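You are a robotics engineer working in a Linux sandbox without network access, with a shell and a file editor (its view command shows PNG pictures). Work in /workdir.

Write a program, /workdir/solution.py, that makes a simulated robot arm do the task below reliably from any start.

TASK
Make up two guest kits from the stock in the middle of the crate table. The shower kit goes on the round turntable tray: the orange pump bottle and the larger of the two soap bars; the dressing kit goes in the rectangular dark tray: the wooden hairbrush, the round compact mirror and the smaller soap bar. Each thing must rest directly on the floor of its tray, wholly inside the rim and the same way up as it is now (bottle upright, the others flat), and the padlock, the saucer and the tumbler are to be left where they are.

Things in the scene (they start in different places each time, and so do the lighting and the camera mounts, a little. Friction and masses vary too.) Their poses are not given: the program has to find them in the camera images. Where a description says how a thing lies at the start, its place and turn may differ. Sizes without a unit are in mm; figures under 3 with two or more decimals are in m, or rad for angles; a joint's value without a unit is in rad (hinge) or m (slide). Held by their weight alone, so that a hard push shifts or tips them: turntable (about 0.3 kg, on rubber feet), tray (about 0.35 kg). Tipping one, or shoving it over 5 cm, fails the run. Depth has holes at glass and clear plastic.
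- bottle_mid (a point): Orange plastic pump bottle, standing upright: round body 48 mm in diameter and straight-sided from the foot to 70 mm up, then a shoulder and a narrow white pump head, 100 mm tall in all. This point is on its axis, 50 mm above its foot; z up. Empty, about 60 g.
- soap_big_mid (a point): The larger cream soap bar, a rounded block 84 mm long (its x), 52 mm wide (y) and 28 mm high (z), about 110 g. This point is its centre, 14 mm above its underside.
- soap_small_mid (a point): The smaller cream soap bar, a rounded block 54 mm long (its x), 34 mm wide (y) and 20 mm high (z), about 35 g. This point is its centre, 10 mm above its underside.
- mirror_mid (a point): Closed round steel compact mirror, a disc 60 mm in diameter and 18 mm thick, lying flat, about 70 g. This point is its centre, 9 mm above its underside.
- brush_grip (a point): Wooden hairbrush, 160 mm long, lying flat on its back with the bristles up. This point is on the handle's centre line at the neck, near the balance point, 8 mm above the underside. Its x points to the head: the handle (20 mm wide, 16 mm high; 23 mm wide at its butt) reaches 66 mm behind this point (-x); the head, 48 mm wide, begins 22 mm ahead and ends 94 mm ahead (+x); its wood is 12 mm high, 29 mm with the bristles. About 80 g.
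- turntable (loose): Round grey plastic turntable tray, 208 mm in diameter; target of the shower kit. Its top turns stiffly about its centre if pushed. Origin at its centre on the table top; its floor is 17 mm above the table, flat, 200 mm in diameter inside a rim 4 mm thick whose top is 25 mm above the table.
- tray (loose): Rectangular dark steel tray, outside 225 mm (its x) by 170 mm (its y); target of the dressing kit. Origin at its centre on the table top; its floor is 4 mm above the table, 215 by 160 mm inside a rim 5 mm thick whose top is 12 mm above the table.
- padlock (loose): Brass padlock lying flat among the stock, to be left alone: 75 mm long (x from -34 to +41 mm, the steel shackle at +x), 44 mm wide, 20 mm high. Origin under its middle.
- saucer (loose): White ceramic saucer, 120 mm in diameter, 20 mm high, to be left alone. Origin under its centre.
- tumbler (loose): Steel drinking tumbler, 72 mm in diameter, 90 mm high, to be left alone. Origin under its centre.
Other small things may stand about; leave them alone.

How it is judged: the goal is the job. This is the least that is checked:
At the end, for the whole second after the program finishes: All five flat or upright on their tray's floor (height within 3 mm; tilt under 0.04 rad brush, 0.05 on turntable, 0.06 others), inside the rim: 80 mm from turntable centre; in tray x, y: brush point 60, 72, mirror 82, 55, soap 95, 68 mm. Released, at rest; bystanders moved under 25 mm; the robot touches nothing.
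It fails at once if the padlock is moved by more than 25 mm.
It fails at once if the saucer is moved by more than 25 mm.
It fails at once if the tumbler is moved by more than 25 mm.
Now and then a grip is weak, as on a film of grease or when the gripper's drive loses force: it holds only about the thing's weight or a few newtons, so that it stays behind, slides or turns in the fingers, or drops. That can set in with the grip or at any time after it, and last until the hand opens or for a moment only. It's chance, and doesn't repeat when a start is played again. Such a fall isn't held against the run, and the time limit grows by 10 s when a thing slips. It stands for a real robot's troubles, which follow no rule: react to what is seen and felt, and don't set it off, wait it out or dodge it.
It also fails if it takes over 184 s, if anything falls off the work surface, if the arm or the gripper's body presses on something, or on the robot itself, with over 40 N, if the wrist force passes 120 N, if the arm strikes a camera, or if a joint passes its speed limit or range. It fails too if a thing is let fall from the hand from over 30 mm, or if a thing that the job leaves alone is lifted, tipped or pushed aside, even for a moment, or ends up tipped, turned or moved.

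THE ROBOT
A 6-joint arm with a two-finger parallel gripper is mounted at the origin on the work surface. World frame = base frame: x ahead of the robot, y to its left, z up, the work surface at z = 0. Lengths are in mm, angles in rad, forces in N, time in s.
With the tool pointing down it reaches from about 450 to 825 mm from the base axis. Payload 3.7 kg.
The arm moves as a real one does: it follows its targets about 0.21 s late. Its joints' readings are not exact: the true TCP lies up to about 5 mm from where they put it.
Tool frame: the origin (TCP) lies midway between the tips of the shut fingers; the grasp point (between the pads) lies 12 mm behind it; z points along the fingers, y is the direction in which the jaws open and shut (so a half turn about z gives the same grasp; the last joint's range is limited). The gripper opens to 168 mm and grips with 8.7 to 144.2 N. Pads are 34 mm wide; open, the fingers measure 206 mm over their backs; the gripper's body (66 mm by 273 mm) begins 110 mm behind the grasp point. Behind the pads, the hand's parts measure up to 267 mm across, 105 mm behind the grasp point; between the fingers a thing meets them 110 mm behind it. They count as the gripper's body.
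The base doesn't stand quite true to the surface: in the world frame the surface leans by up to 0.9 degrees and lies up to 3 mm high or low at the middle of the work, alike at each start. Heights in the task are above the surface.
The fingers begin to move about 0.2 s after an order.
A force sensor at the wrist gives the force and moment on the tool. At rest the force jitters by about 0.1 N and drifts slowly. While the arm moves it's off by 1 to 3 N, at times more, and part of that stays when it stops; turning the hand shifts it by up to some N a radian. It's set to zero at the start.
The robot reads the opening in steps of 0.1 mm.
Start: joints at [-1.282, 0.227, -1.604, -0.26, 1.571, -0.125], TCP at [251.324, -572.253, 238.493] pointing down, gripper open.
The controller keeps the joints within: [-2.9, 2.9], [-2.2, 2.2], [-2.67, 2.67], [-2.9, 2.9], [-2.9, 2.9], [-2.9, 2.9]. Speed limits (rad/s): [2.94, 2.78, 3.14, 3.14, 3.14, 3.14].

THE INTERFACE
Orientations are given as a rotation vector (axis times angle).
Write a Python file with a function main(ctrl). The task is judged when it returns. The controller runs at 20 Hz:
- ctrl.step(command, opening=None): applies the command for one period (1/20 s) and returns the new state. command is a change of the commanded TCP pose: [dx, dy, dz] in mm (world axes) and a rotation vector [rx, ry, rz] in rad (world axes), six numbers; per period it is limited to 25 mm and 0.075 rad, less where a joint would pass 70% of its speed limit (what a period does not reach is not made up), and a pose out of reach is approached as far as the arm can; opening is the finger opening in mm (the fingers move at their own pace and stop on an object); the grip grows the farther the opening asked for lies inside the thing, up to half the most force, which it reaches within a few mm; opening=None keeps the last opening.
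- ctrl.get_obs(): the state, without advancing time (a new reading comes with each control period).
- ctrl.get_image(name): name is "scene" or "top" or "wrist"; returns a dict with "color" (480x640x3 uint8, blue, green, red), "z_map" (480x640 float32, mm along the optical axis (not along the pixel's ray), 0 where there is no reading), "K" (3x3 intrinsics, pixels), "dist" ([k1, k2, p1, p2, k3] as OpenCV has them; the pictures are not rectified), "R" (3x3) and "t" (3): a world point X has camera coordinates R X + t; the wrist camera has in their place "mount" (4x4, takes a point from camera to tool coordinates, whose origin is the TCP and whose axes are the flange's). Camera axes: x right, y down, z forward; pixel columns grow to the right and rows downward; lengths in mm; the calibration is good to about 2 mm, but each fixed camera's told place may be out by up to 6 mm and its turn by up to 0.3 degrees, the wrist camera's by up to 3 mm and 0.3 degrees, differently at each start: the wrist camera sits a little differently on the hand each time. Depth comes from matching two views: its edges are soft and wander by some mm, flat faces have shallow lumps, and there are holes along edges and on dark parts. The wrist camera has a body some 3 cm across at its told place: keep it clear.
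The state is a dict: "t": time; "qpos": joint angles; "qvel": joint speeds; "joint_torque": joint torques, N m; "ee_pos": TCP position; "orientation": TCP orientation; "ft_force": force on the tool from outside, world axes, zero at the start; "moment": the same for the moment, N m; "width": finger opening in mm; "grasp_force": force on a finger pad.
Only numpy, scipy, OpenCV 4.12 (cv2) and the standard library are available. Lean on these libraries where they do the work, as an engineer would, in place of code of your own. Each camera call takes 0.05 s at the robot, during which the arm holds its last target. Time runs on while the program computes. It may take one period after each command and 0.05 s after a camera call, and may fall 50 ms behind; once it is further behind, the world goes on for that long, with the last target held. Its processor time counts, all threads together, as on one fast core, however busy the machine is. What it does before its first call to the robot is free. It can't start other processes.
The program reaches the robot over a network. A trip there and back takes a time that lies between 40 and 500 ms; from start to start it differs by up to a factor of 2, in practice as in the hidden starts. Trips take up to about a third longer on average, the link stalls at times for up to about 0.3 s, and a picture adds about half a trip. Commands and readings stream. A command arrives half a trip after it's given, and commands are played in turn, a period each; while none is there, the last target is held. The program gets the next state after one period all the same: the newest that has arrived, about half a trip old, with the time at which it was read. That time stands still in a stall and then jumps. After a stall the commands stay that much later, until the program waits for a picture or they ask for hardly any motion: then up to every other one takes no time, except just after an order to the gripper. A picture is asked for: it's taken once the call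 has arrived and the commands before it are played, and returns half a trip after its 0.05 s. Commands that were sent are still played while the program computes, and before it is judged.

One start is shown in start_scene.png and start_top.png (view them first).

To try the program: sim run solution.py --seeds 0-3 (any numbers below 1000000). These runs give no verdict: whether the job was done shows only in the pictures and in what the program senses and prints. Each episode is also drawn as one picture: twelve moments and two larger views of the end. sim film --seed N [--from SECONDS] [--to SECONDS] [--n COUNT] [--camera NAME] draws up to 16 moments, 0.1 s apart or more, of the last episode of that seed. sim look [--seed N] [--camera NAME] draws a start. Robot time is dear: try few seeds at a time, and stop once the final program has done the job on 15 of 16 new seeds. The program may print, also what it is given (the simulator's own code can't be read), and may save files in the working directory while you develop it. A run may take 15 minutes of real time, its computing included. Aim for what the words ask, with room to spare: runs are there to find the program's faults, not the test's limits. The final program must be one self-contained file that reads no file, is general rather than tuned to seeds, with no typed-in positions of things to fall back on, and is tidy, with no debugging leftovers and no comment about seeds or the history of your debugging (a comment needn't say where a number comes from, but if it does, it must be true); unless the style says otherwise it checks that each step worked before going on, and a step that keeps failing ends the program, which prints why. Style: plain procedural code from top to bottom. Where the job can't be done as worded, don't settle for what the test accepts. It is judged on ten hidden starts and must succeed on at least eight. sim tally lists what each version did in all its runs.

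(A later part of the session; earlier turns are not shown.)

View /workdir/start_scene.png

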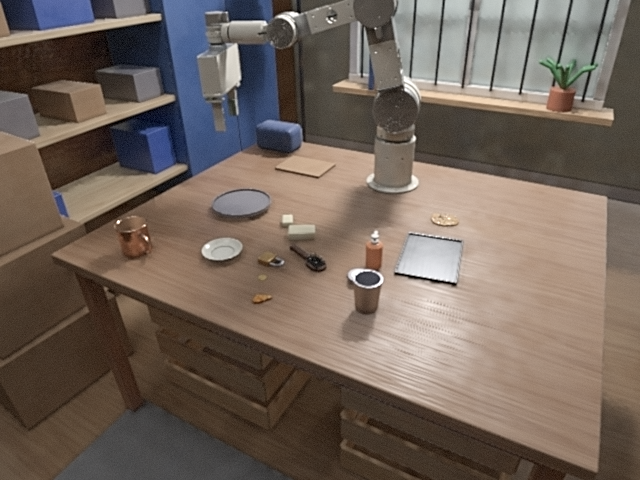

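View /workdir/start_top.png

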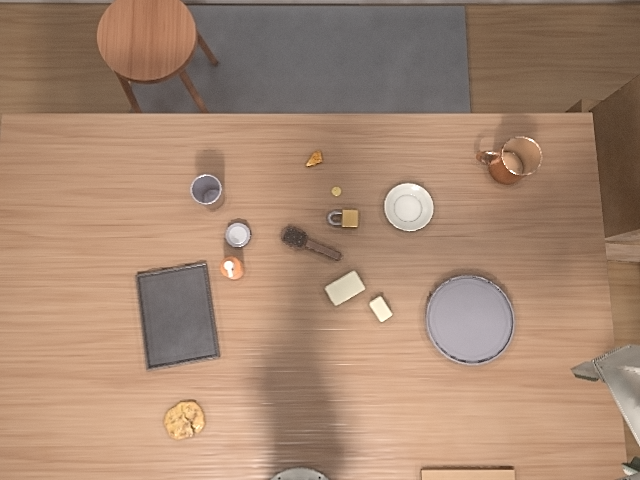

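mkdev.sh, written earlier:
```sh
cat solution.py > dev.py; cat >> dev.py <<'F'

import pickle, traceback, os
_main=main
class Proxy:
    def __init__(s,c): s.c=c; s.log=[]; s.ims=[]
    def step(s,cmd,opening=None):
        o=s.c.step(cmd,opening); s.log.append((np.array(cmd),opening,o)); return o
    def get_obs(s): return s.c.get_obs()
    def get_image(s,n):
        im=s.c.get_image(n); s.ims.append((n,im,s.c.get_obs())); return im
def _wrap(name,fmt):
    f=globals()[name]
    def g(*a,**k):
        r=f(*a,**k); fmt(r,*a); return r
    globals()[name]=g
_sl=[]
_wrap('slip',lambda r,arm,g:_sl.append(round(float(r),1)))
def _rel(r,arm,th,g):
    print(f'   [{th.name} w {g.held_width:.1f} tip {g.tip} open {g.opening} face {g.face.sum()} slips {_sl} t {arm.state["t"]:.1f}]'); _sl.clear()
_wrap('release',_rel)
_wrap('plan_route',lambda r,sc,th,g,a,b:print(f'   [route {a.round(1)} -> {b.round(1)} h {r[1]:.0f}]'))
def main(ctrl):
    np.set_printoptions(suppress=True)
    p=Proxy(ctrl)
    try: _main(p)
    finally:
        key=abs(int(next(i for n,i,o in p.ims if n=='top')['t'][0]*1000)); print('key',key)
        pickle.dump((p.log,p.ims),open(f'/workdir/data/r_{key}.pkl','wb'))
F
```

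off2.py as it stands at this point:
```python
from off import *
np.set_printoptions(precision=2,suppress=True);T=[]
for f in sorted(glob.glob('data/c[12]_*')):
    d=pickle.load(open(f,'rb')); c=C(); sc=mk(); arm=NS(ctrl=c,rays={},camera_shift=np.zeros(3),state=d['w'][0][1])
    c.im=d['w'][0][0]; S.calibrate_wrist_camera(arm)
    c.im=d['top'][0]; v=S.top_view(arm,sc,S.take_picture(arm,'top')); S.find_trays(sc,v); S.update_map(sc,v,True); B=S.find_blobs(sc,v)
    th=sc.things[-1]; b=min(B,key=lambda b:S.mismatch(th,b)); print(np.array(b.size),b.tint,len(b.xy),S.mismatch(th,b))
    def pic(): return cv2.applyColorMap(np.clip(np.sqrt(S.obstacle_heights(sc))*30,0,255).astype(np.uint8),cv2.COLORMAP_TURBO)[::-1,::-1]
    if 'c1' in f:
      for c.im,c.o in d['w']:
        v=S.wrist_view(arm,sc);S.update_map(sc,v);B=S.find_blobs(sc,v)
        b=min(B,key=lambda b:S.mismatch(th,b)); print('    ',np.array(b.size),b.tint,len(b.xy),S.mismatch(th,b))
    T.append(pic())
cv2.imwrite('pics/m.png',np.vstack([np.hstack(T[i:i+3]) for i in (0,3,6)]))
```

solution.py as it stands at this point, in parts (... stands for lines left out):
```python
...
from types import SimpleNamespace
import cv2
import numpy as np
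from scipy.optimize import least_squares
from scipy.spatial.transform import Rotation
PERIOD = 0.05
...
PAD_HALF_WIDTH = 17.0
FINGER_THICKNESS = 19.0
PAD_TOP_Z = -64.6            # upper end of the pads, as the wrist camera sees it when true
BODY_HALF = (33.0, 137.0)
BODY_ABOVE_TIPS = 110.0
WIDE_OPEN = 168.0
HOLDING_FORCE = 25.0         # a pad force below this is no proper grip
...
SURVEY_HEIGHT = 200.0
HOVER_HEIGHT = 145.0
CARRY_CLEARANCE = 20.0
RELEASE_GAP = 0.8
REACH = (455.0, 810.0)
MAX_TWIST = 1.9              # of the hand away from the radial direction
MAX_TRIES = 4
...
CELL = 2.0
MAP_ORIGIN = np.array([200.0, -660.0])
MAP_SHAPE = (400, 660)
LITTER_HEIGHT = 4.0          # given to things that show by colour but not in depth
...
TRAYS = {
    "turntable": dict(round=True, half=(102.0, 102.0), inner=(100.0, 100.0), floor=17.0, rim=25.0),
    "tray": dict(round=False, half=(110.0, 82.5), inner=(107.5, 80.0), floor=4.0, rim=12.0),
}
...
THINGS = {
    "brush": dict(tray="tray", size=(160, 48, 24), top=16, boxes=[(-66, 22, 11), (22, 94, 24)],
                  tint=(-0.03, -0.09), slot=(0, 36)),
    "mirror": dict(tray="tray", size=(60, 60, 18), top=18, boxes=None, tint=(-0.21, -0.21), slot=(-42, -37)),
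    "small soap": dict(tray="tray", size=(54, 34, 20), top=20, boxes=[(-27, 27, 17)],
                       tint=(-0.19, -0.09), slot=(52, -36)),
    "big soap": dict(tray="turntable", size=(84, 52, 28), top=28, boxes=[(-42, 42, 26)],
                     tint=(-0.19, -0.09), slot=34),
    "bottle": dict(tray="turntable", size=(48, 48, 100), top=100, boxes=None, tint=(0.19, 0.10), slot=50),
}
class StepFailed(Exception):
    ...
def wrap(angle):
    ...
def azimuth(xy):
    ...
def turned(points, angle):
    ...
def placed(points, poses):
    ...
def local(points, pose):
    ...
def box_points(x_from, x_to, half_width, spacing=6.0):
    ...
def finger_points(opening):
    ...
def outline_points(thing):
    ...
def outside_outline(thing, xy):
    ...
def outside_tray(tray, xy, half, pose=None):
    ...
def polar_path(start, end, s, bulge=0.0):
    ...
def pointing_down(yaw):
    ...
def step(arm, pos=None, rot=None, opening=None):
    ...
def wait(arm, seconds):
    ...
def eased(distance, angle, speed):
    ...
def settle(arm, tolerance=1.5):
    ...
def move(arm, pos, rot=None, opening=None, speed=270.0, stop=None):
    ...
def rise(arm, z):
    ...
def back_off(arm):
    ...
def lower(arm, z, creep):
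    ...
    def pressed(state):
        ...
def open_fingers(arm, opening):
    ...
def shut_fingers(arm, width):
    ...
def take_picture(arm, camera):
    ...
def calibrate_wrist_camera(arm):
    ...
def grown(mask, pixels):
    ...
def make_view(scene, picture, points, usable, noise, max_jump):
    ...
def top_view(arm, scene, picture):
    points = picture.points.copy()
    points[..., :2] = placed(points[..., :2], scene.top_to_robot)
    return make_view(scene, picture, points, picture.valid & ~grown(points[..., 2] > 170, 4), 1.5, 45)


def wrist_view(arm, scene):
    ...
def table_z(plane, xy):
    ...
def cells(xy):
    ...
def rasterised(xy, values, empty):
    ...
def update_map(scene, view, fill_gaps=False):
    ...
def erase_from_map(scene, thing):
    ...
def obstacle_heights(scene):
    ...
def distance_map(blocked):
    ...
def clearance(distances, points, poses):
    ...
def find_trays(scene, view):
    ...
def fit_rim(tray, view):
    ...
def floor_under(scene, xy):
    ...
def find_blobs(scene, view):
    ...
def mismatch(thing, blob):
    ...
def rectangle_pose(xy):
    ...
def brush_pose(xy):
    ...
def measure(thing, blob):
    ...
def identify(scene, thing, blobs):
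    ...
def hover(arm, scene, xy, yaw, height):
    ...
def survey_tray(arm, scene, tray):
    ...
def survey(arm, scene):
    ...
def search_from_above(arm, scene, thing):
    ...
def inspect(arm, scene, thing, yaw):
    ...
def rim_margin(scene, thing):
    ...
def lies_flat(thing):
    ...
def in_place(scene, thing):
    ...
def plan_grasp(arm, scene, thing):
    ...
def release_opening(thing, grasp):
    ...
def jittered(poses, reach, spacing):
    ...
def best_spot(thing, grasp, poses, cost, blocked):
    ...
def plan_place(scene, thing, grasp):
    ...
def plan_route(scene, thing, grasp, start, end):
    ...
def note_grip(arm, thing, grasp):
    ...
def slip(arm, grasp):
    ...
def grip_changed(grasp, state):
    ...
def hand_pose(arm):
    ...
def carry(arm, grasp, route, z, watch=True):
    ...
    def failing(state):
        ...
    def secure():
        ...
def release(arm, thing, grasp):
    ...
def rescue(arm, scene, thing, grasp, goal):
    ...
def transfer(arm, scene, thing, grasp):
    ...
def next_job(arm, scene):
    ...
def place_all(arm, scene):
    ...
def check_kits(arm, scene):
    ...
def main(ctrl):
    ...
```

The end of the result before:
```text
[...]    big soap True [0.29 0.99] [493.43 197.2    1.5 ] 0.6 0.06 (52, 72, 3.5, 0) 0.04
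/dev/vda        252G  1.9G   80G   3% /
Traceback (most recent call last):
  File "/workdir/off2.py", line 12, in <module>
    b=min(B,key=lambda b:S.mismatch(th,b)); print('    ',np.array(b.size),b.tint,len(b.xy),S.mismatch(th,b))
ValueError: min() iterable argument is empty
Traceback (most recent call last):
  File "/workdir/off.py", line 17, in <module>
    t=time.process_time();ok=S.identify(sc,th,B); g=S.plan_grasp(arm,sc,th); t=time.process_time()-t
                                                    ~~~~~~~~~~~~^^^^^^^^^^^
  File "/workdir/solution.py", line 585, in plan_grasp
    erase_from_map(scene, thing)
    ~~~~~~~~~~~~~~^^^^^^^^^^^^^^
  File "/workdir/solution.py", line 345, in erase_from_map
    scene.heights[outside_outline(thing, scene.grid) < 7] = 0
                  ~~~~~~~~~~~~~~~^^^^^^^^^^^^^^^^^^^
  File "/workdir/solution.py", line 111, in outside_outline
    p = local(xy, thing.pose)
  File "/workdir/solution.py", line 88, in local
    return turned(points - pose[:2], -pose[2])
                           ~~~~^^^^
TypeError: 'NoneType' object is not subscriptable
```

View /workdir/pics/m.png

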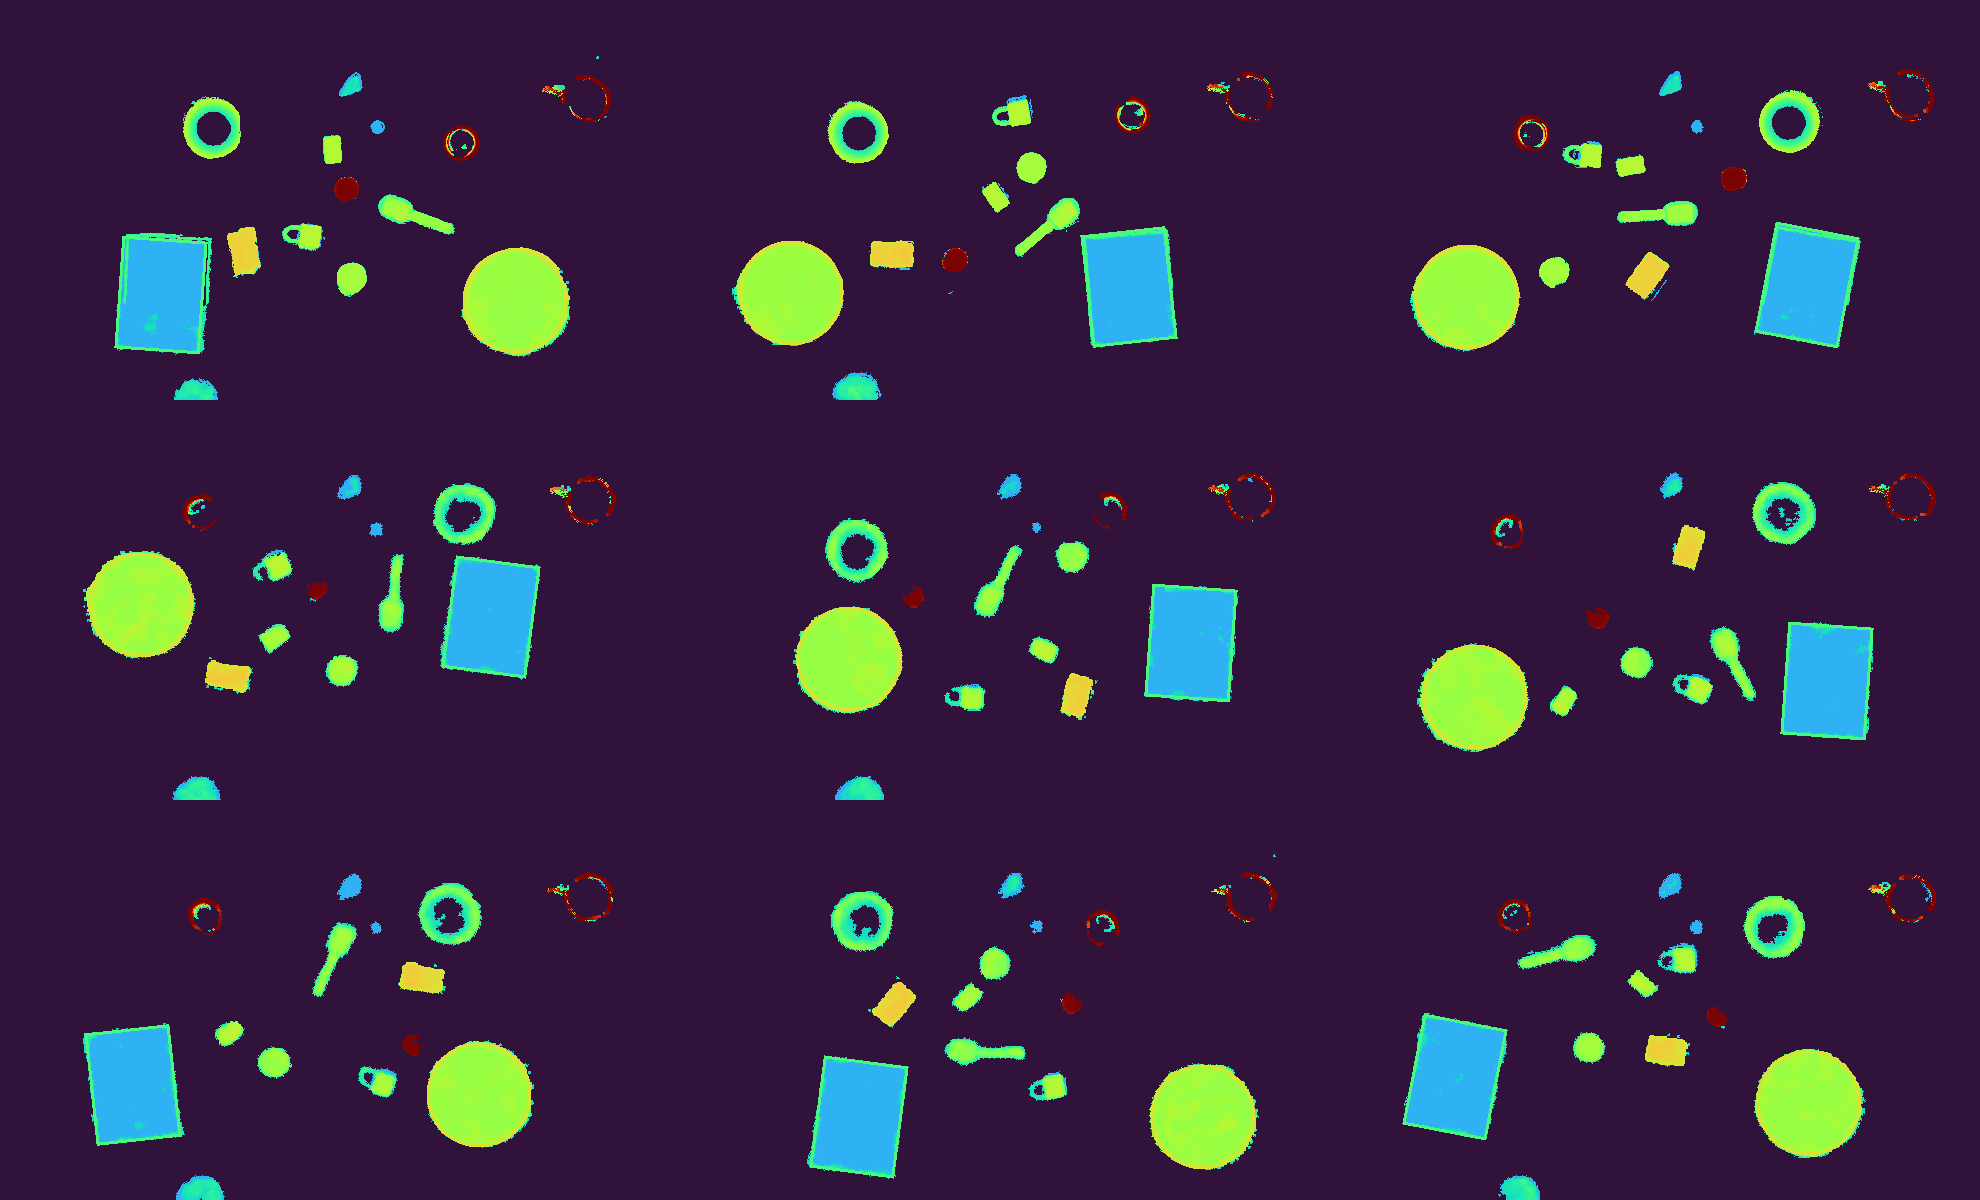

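```bash
cd /workdir; python3 - <<'E'
s=open('solution.py').read()
s=s.replace("    return make_view(scene, picture, points, picture.valid & ~grown(points[..., 2] > 170, 4), 1.5, 45)","    robot = grown(picture.valid & (points[..., 2] > 170), 4)\n    return make_view(scene, picture, points, picture.valid & ~robot, 1.5, 45)")
open('solution.py','w').write(s)
E
sed -i 's/B=S.find_blobs(sc,v)$/B=S.find_blobs(sc,v)/; /^        b=min/d' off2.py; python3 off2.py; python3 off.py | grep True | cut -c1-130; sh mkdev.sh; time sim run dev.py --seeds 0-1
```

View /workdir/pics/m.png

```text
[47.13 59.17 99.06] [0.14 0.05] 342 0.37527347269297673
[48.84 57.89 98.46] [0.12 0.06] 355 0.37320054750456744
[41.29 55.48 96.36] [0.13 0.05] 372 0.43352654085635456
[45.42 67.46 97.4 ] [0.19 0.08] 356 0.44579232947907105
[52.53 62.49 97.54] [0.11 0.05] 403 0.5324603242718142
[51.12 56.82 96.8 ] [0.13 0.05] 381 0.38772736965478766
[52.23 56.7  97.33] [0.09 0.08] 355 0.4438982617801718
[46.06 59.35 97.93] [0.12 0.06] 376 0.41547391489876184
[57.38 61.69 96.35] [0.13 0.05] 396 0.5462393619281565
   brush True [0.27 1.18] [ 559.23 -175.88    1.22] -1.1 0.0 (22, 42, 3.5, 0) 0.04
   mirror True [0.13 0.79] [438.86 -37.69   1.91] -0.1 0.04 (60, 80, 3.5, np.float64(4.36)) 0.05
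   small soap True [0.21 0.85] [693.17   7.51   3.12] -1.1 0.01 (34, 54, 3.5, 3.14) 0.03
   big soap True [0.25 0.86] [491.76 179.75   0.22] -0.6 0.02 (52, 64, 3.5, 0) 0.04
   bottle True [0.38 1.83] [613.62 -24.01   0.  ] 0.0 0.0 (48, 68, 12, np.float64(0.17)) 0.05
   brush True [0.3  1.25] [ 538.03 -102.04    5.41] 3.5 0.08 (22, 42, 3.5, 0) 0.03
   mirror True [0.13 0.85] [664.43 -80.29   0.78] -1.1 0.08 (60, 80, 3.5, np.float64(5.41)) 0.04
   small soap True [0.19 0.93] [606.61  -9.51   0.66] -0.6 0.06 (34, 54, 3.5, 0) 0.03
   big soap True [0.29 0.99] [493.43 197.2    1.5 ] 0.6 0.06 (52, 72, 3.5, 0) 0.04
   bottle True [0.37 1.53] [479.76  70.87   0.  ] -0.4 0.0 (48, 68, 12, np.float64(0.35)) 0.05
   brush True [0.42 1.21] [572.18  -0.45   4.81] -1.5 0.0 (22, 42, 3.5, 0) 0.03
   mirror True [0.22 0.83] [459.29 190.54   1.58] 0.2 0.09 (60, 80, 3.5, np.float64(5.06)) 0.05
   small soap True [0.19 0.83] [669.96  39.73   1.83] -0.6 0.07 (34, 54, 3.5, 3.14) 0.03
   big soap True [0.21 0.91] [450.78   4.66   2.51] -0.3 0.06 (52, 72, 3.5, 3.14) 0.04
   bottle True [0.43 1.79] [ 646.58 -162.71    0.  ] -2.3 0.0 (48, 68, 12, np.float64(0.0)) 0.05
   brush True [0.34 1.15] [ 627.97 -128.63    3.03] -0.9 0.01 (22, 42, 3.5, 3.14) 0.04
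   mirror True [0.23 0.78] [458.06 -24.41   1.58] 0.5 0.05 (60, 80, 3.5, np.float64(4.71)) 0.05
   small soap True [0.25 0.85] [526.22 110.23   2.25] -1.3 0.04 (34, 54, 3.5, 3.14) 0.04
   big soap True [0.23 0.91] [448.07 204.83   1.37] 0.2 0.04 (52, 72, 3.5, 0) 0.05
   bottle True [0.45 1.88] [626.8  28.6   0. ] -0.4 0.0 (48, 68, 12, np.float64(0.17)) 0.06
   brush True [0.33 1.48] [650.   -25.28   2.64] 0.8 0.04 (22, 42, 3.5, 3.14) 0.04
   mirror True [0.14 0.89] [ 685.55 -164.95    1.58] -1.4 0.01 (60, 80, 3.5, np.float64(4.54)) 0.05
   small soap True [0.2 0.9] [ 499.38 -107.29    1.12] 0.2 0.01 (34, 54, 3.5, 0) 0.04
   big soap True [0.23 0.92] [ 408.7  -173.08    2.87] -0.2 0.04 (52, 72, 3.5, 3.14) 0.04
   bottle True [0.53 1.88] [607.45 154.97   0.  ] -0.9 0.0 (48, 68, 22, np.float64(0.17)) 0.05
   brush True [0.29 1.18] [ 458.82 -175.61    0.46] 1.3 0.03 (22, 42, 3.5, 0) 0.04
   mirror True [0.15 0.85] [475.05  26.92   2.38] -0.9 0.08 (60, 80, 3.5, np.float64(4.01)) 0.05
   small soap True [0.22 0.91] [396.7  170.07   2.46] -0.5 0.08 (34, 54, 3.5, 3.14) 0.03
   big soap True [0.18 0.97] [706.55 -78.25   2.83] -0.6 0.02 (52, 72, 3.5, 3.14) 0.04
   bottle True [0.39 1.82] [565.98 105.43   0.  ] -1.7 0.0 (48, 68, 12, np.float64(0.17)) 0.05
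   brush True [0.38 1.33] [666.97   2.     5.85] 0.7 0.01 (22, 42, 3.5, 0) 0.03
   mirror True [0.2  0.88] [475.14 110.45   2.14] -0.7 0.05 (60, 80, 3.5, np.float64(4.36)) 0.04
   small soap True [0.21 0.89] [533.79 199.1    2.11] 0.2 0.03 (34, 54, 3.5, 3.14) 0.03
   big soap True [0.29 0.82] [ 644.2  -184.4     1.39] -0.5 0.06 (84, 104, 3.5, -1.57) 0.04
   bottle True [0.44 1.93] [ 511.34 -167.83    0.  ] -1.1 0.0 (48, 68, 22, np.float64(0.17)) 0.05
   brush True [0.31 1.25] [495.98  -5.29   1.55] -1.9 0.05 (22, 42, 3.5, 0) 0.04
   mirror True [0.15 0.93] [672.61  -9.6    0.02] -1.2 0.06 (60, 80, 3.5, np.float64(0.0)) 0.06
   small soap True [0.06 0.9 ] [602.54  44.08   2.38] -1.3 0.03 (34, 54, 3.5, 3.14) 0.04
   big soap True [0.25 0.86] [592.51 192.25   2.43] 0.3 0.06 (84, 104, 3.5, -1.57) 0.05
   bottle True [0.42 1.86] [ 594.68 -167.2     0.  ] -1.1 0.0 (48, 68, 12, np.float64(0.17)) 0.05
   brush True [0.3  1.31] [687.43 197.96   4.98] 1.5 0.04 (22, 42, 3.5, 3.14) 0.03
   mirror True [0.18 0.91] [504.14 122.35   1.56] -0.0 0.04 (60, 80, 3.5, np.float64(4.89)) 0.04
   small soap True [0.12 0.81] [631.49  14.34   0.83] -0.2 0.09 (54, 74, 3.5, -1.57) 0.03
   big soap True [0.2  0.88] [498.96 -31.8    1.47] -0.5 0.03 (52, 72, 3.5, 0) 0.04
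   bottle True [0.55 1.96] [ 569.55 -139.42    0.  ] -1.3 0.0 (48, 68, 22, np.float64(6.11)) 0.05
seed 0: stopped at 125.87 s: the program stopped with an error, or used up its computing time (125.87 s, 1.43 s of it while the program computed)
  peaks (forces smoothed over 0.04 s; joint_speed as a share of its limit): {'wrist_N': 3.67, 'joint_speed': 0.35}
  printed:
    Traceback (most recent call last):
      File "/workdir/dev.py", line 881, in main
        pickle.dump((p.log,p.ims),open(f'/workdir/data/r_{key}.pkl','wb'))
        ~~~~~~~~~~~^^^^^^^^^^^^^^^^^^^^^^^^^^^^^^^^^^^^^^^^^^^^^^^^^^^^^^^
    OSError: [Errno 27] File too large
       [route [ 536.  -104.7    5.4] -> [ 412.  -312.2    0.1] h 33]
       [brush w 19.7 tip 3.5 open 42 face 5761 slips [0.6, 0.6, 0.6, 0.5, 0.5] t 20.8]
    brush: placed at 22.9 s, 27 mm inside the rim, raised 0.9 mm, tilt 0.000
       [route [665.8 -81.3   6.2] -> [ 461.4 -240.6   -1.5] h 36]
       [mirror w 58.8 tip 3.5 open 80 face 4256 slips [0.5, 0.5, 0.5, 0.5] t 36.0]
    mirror: placed at 37.9 s, 13 mm inside the rim, raised 0.2 mm, tilt 0.005
       [route [604.9 -10.8   0.6] -> [ 370.9 -252.8   -1.5] h 43]
       [small soap w 33.7 tip 3.5 open 54 face 2387 slips [0.5, 0.5, 0.5, 0.5, 0.5] t 52.5]
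    small soap: placed at 54.6 s, 19 mm inside the rim, raised 0.0 mm, tilt 0.012
       [route [489.4 196.3   1.5] -> [386.9 371.8   0.8] h 46]
       [big soap w 51.8 tip 3.5 open 72 face 6722 slips [0.5, 0.5, 0.5, 0.5] t 69.0]
    big soap: placed at 70.9 s, 19 mm inside the rim, raised 0.4 mm, tilt 0.001
       [route [479.4  68.1   0.2] -> [446.3 431.2   0.8] h 46]
    bottle: the grip is failing at 77.2 s
      it has moved 1 mm in the hand, lifted 1 mm; setting it down
       [bottle w 46.9 tip 12 open 68 face 2925 slips [1.2] t 78.1]
    bottle: not in place at 80.2 s, -259 mm inside the rim, raised 0.4 mm, tilt 0.000
       [route [480.1  69.    0.2] -> [446.3 431.2   0.8] h 46]
       [bottle w 46.9 tip 12 open 68 face 2835 slips [0.6, 0.5, 0.5, 0.6, 0.5, 0.5] t 93.7]
    Stopped: the wrist camera cannot make out the bottle.
    key 15570
seed 1: stopped at 114.67 s: the program stopped with an error, or used up its computing time (114.67 s, 1.45 s of it while the program computed)
  peaks (forces smoothed over 0.04 s; joint_speed as a share of its limit): {'wrist_N': 15.53, 'joint_speed': 0.35}
  printed:
    Traceback (most recent call last):
      File "/workdir/dev.py", line 881, in main
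        pickle.dump((p.log,p.ims),open(f'/workdir/data/r_{key}.pkl','wb'))
        ~~~~~~~~~~~^^^^^^^^^^^^^^^^^^^^^^^^^^^^^^^^^^^^^^^^^^^^^^^^^^^^^^^
    OSError: [Errno 27] File too large
       [route [ 562.6 -186.8    1.2] -> [402.5 357.4  -0. ] h 120]
       [brush w 19.6 tip 3.5 open 42 face 5761 slips [0.6, 0.6, 0.6, 0.6, 0.6, 0.5, 0.5, 0.6, 0.6] t 25.3]
    brush: placed at 27.5 s, 26 mm inside the rim, raised 1.1 mm, tilt 0.004
       [route [443.9 -44.3   6.1] -> [374.2 294.8   1.5] h 51]
       [mirror w 58.8 tip 3.5 open 80 face 4234 slips [0.5, 0.5, 0.5, 0.5, 0.5] t 40.5]
    mirror: placed at 42.4 s, 17 mm inside the rim, raised 0.1 mm, tilt 0.005
       [route [700.7  -4.7   0.1] -> [465.1 288.4   1.5] h 33]
       [small soap w 33.7 tip 3.5 open 54 face 2393 slips [0.5, 0.5, 0.5, 0.4, 0.5] t 55.8]
    small soap: placed at 57.8 s, 17 mm inside the rim, raised 0.1 mm, tilt 0.010
       [route [498.5 171.7   0.2] -> [ 376.6 -354.5    5.5] h 46]
    big soap: the grip is failing at 64.6 s
      it has moved 6 mm in the hand, lifted 48 mm; setting it down
       [big soap w 51.8 tip 3.5 open 64 face 6665 slips [6.0] t 69.4]
    big soap: not in place at 71.4 s, -499 mm inside the rim, raised 0.1 mm, tilt 0.002
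       [route [497.6 172.2   0.2] -> [ 376.6 -354.5    5.5] h 46]
       [big soap w 51.8 tip 3.5 open 64 face 6674 slips [0.5, 0.5, 0.5, 0.5, 0.5, 0.5] t 84.5]
    big soap: placed at 86.5 s, 21 mm inside the rim, raised 0.4 mm, tilt 0.001
       [route [622.9 -33.8   0. ] -> [ 436.  -413.9    5.5] h 46]
       [bottle w 47.0 tip 12 open 68 face 2972 slips [0.5, 0.5, 0.5, 0.5, 0.5, 0.5] t 100.9]
    Stopped: the wrist camera cannot make out the bottle.
    key 7109
seed 0 drawn, picture: /workdir/pics/film_12_0.png
seed 1 drawn, picture: /workdir/pics/film_12_1.png
2 run

real	1m59.545s
user	0m0.025s
sys	0m0.004s
```

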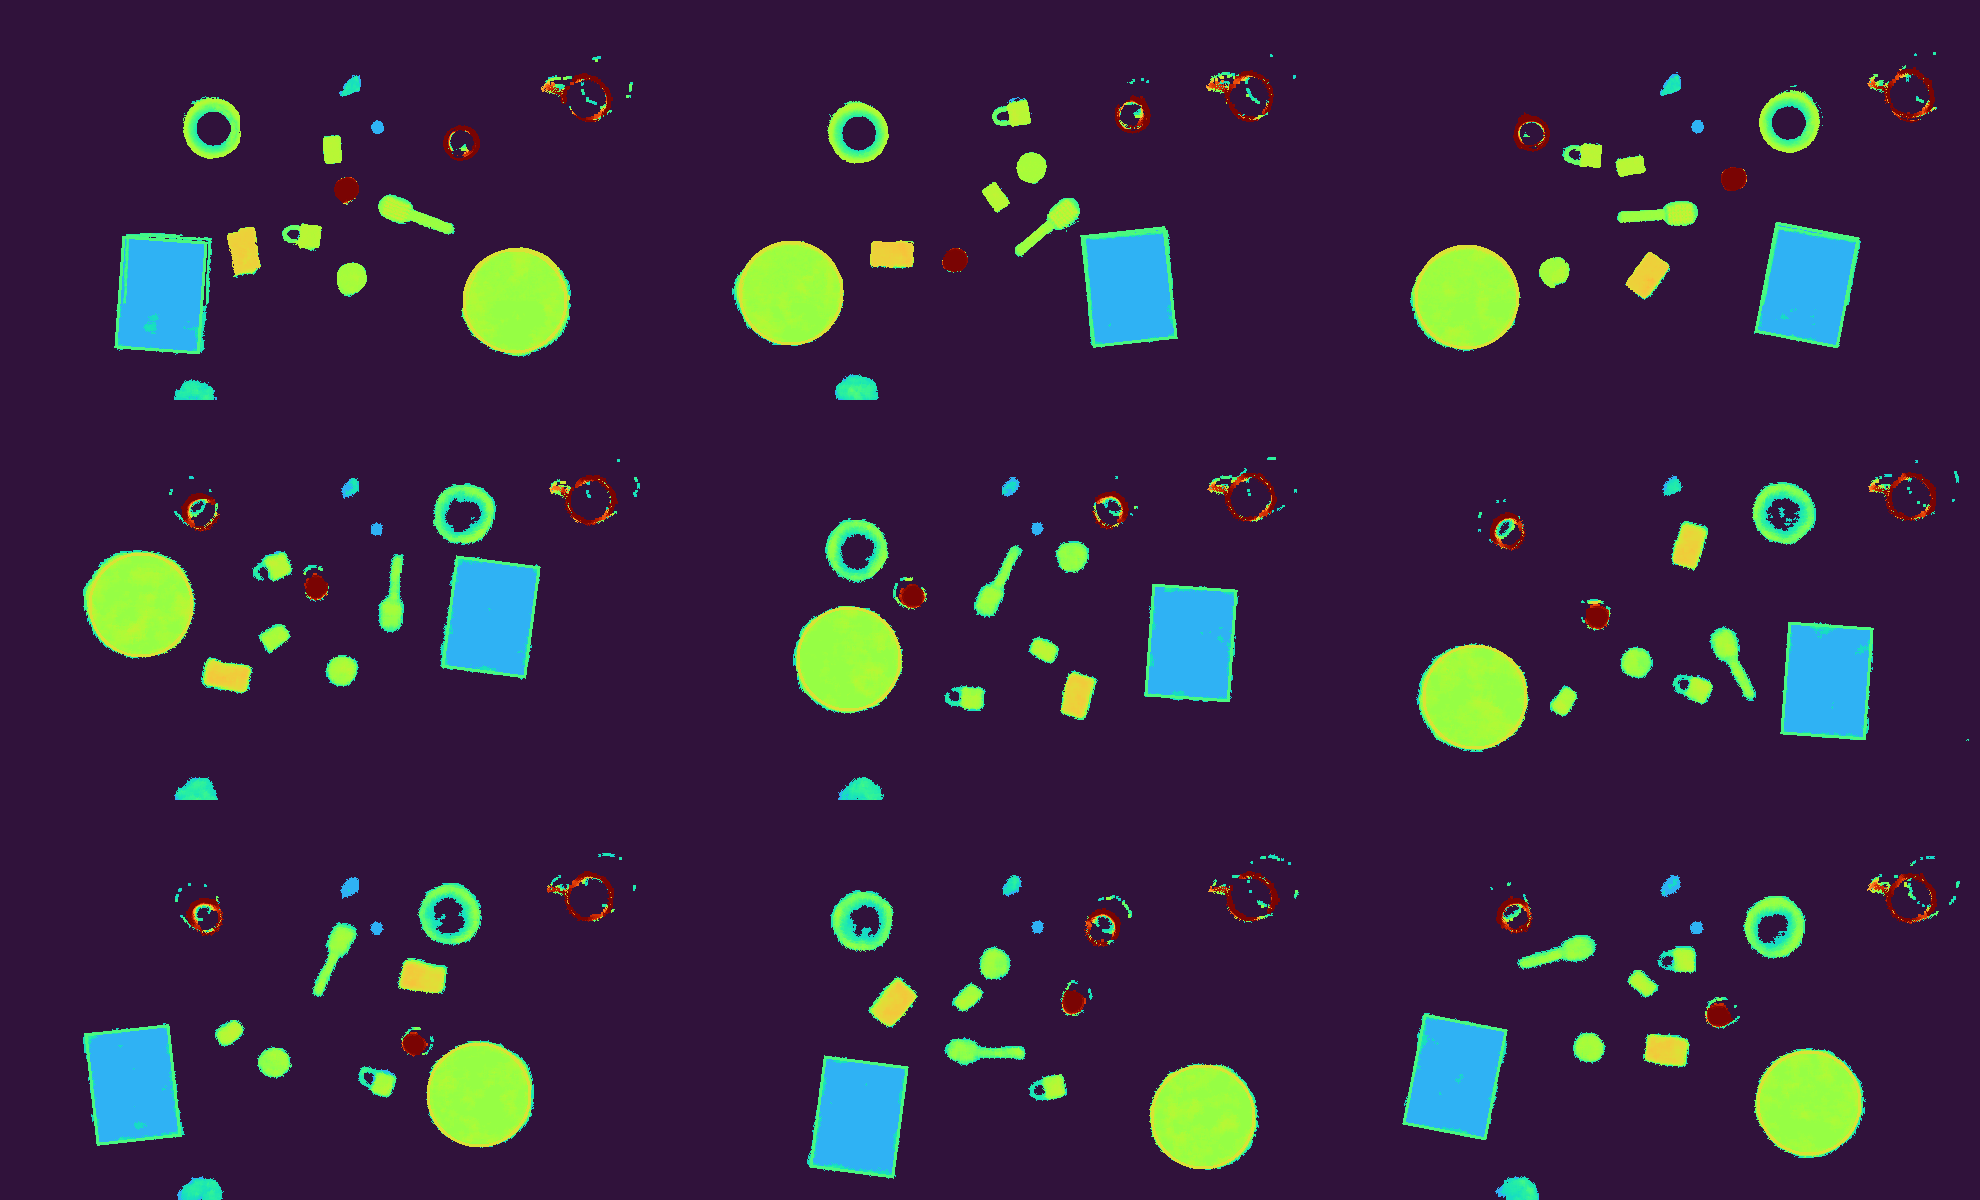

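View /workdir/pics/film_12_0.png

```bash
cd /workdir; ls -la data/r_*; rm data/r_*; sim film --seed 0 --from 88 --to 98 --n 12 --camera wrist
```

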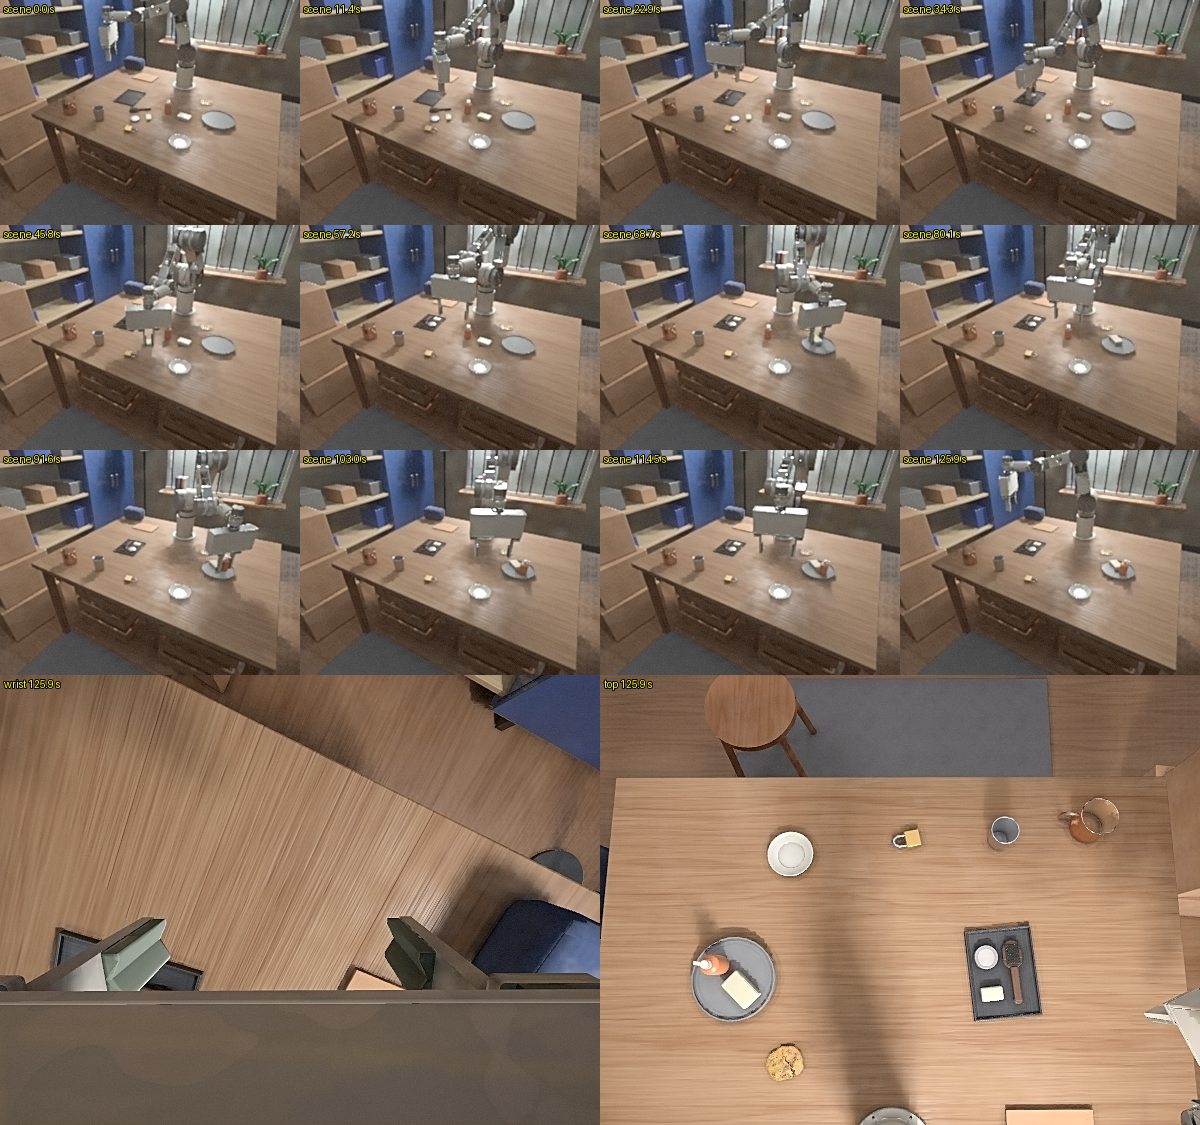

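```text
-rw-r--r-- 1 agent agent 67108864 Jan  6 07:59 data/r_15570.pkl
-rw-r--r-- 1 agent agent 67108864 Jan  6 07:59 data/r_7109.pkl
picture: /workdir/pics/part_0_0.png
```

View /workdir/pics/part_0_0.png

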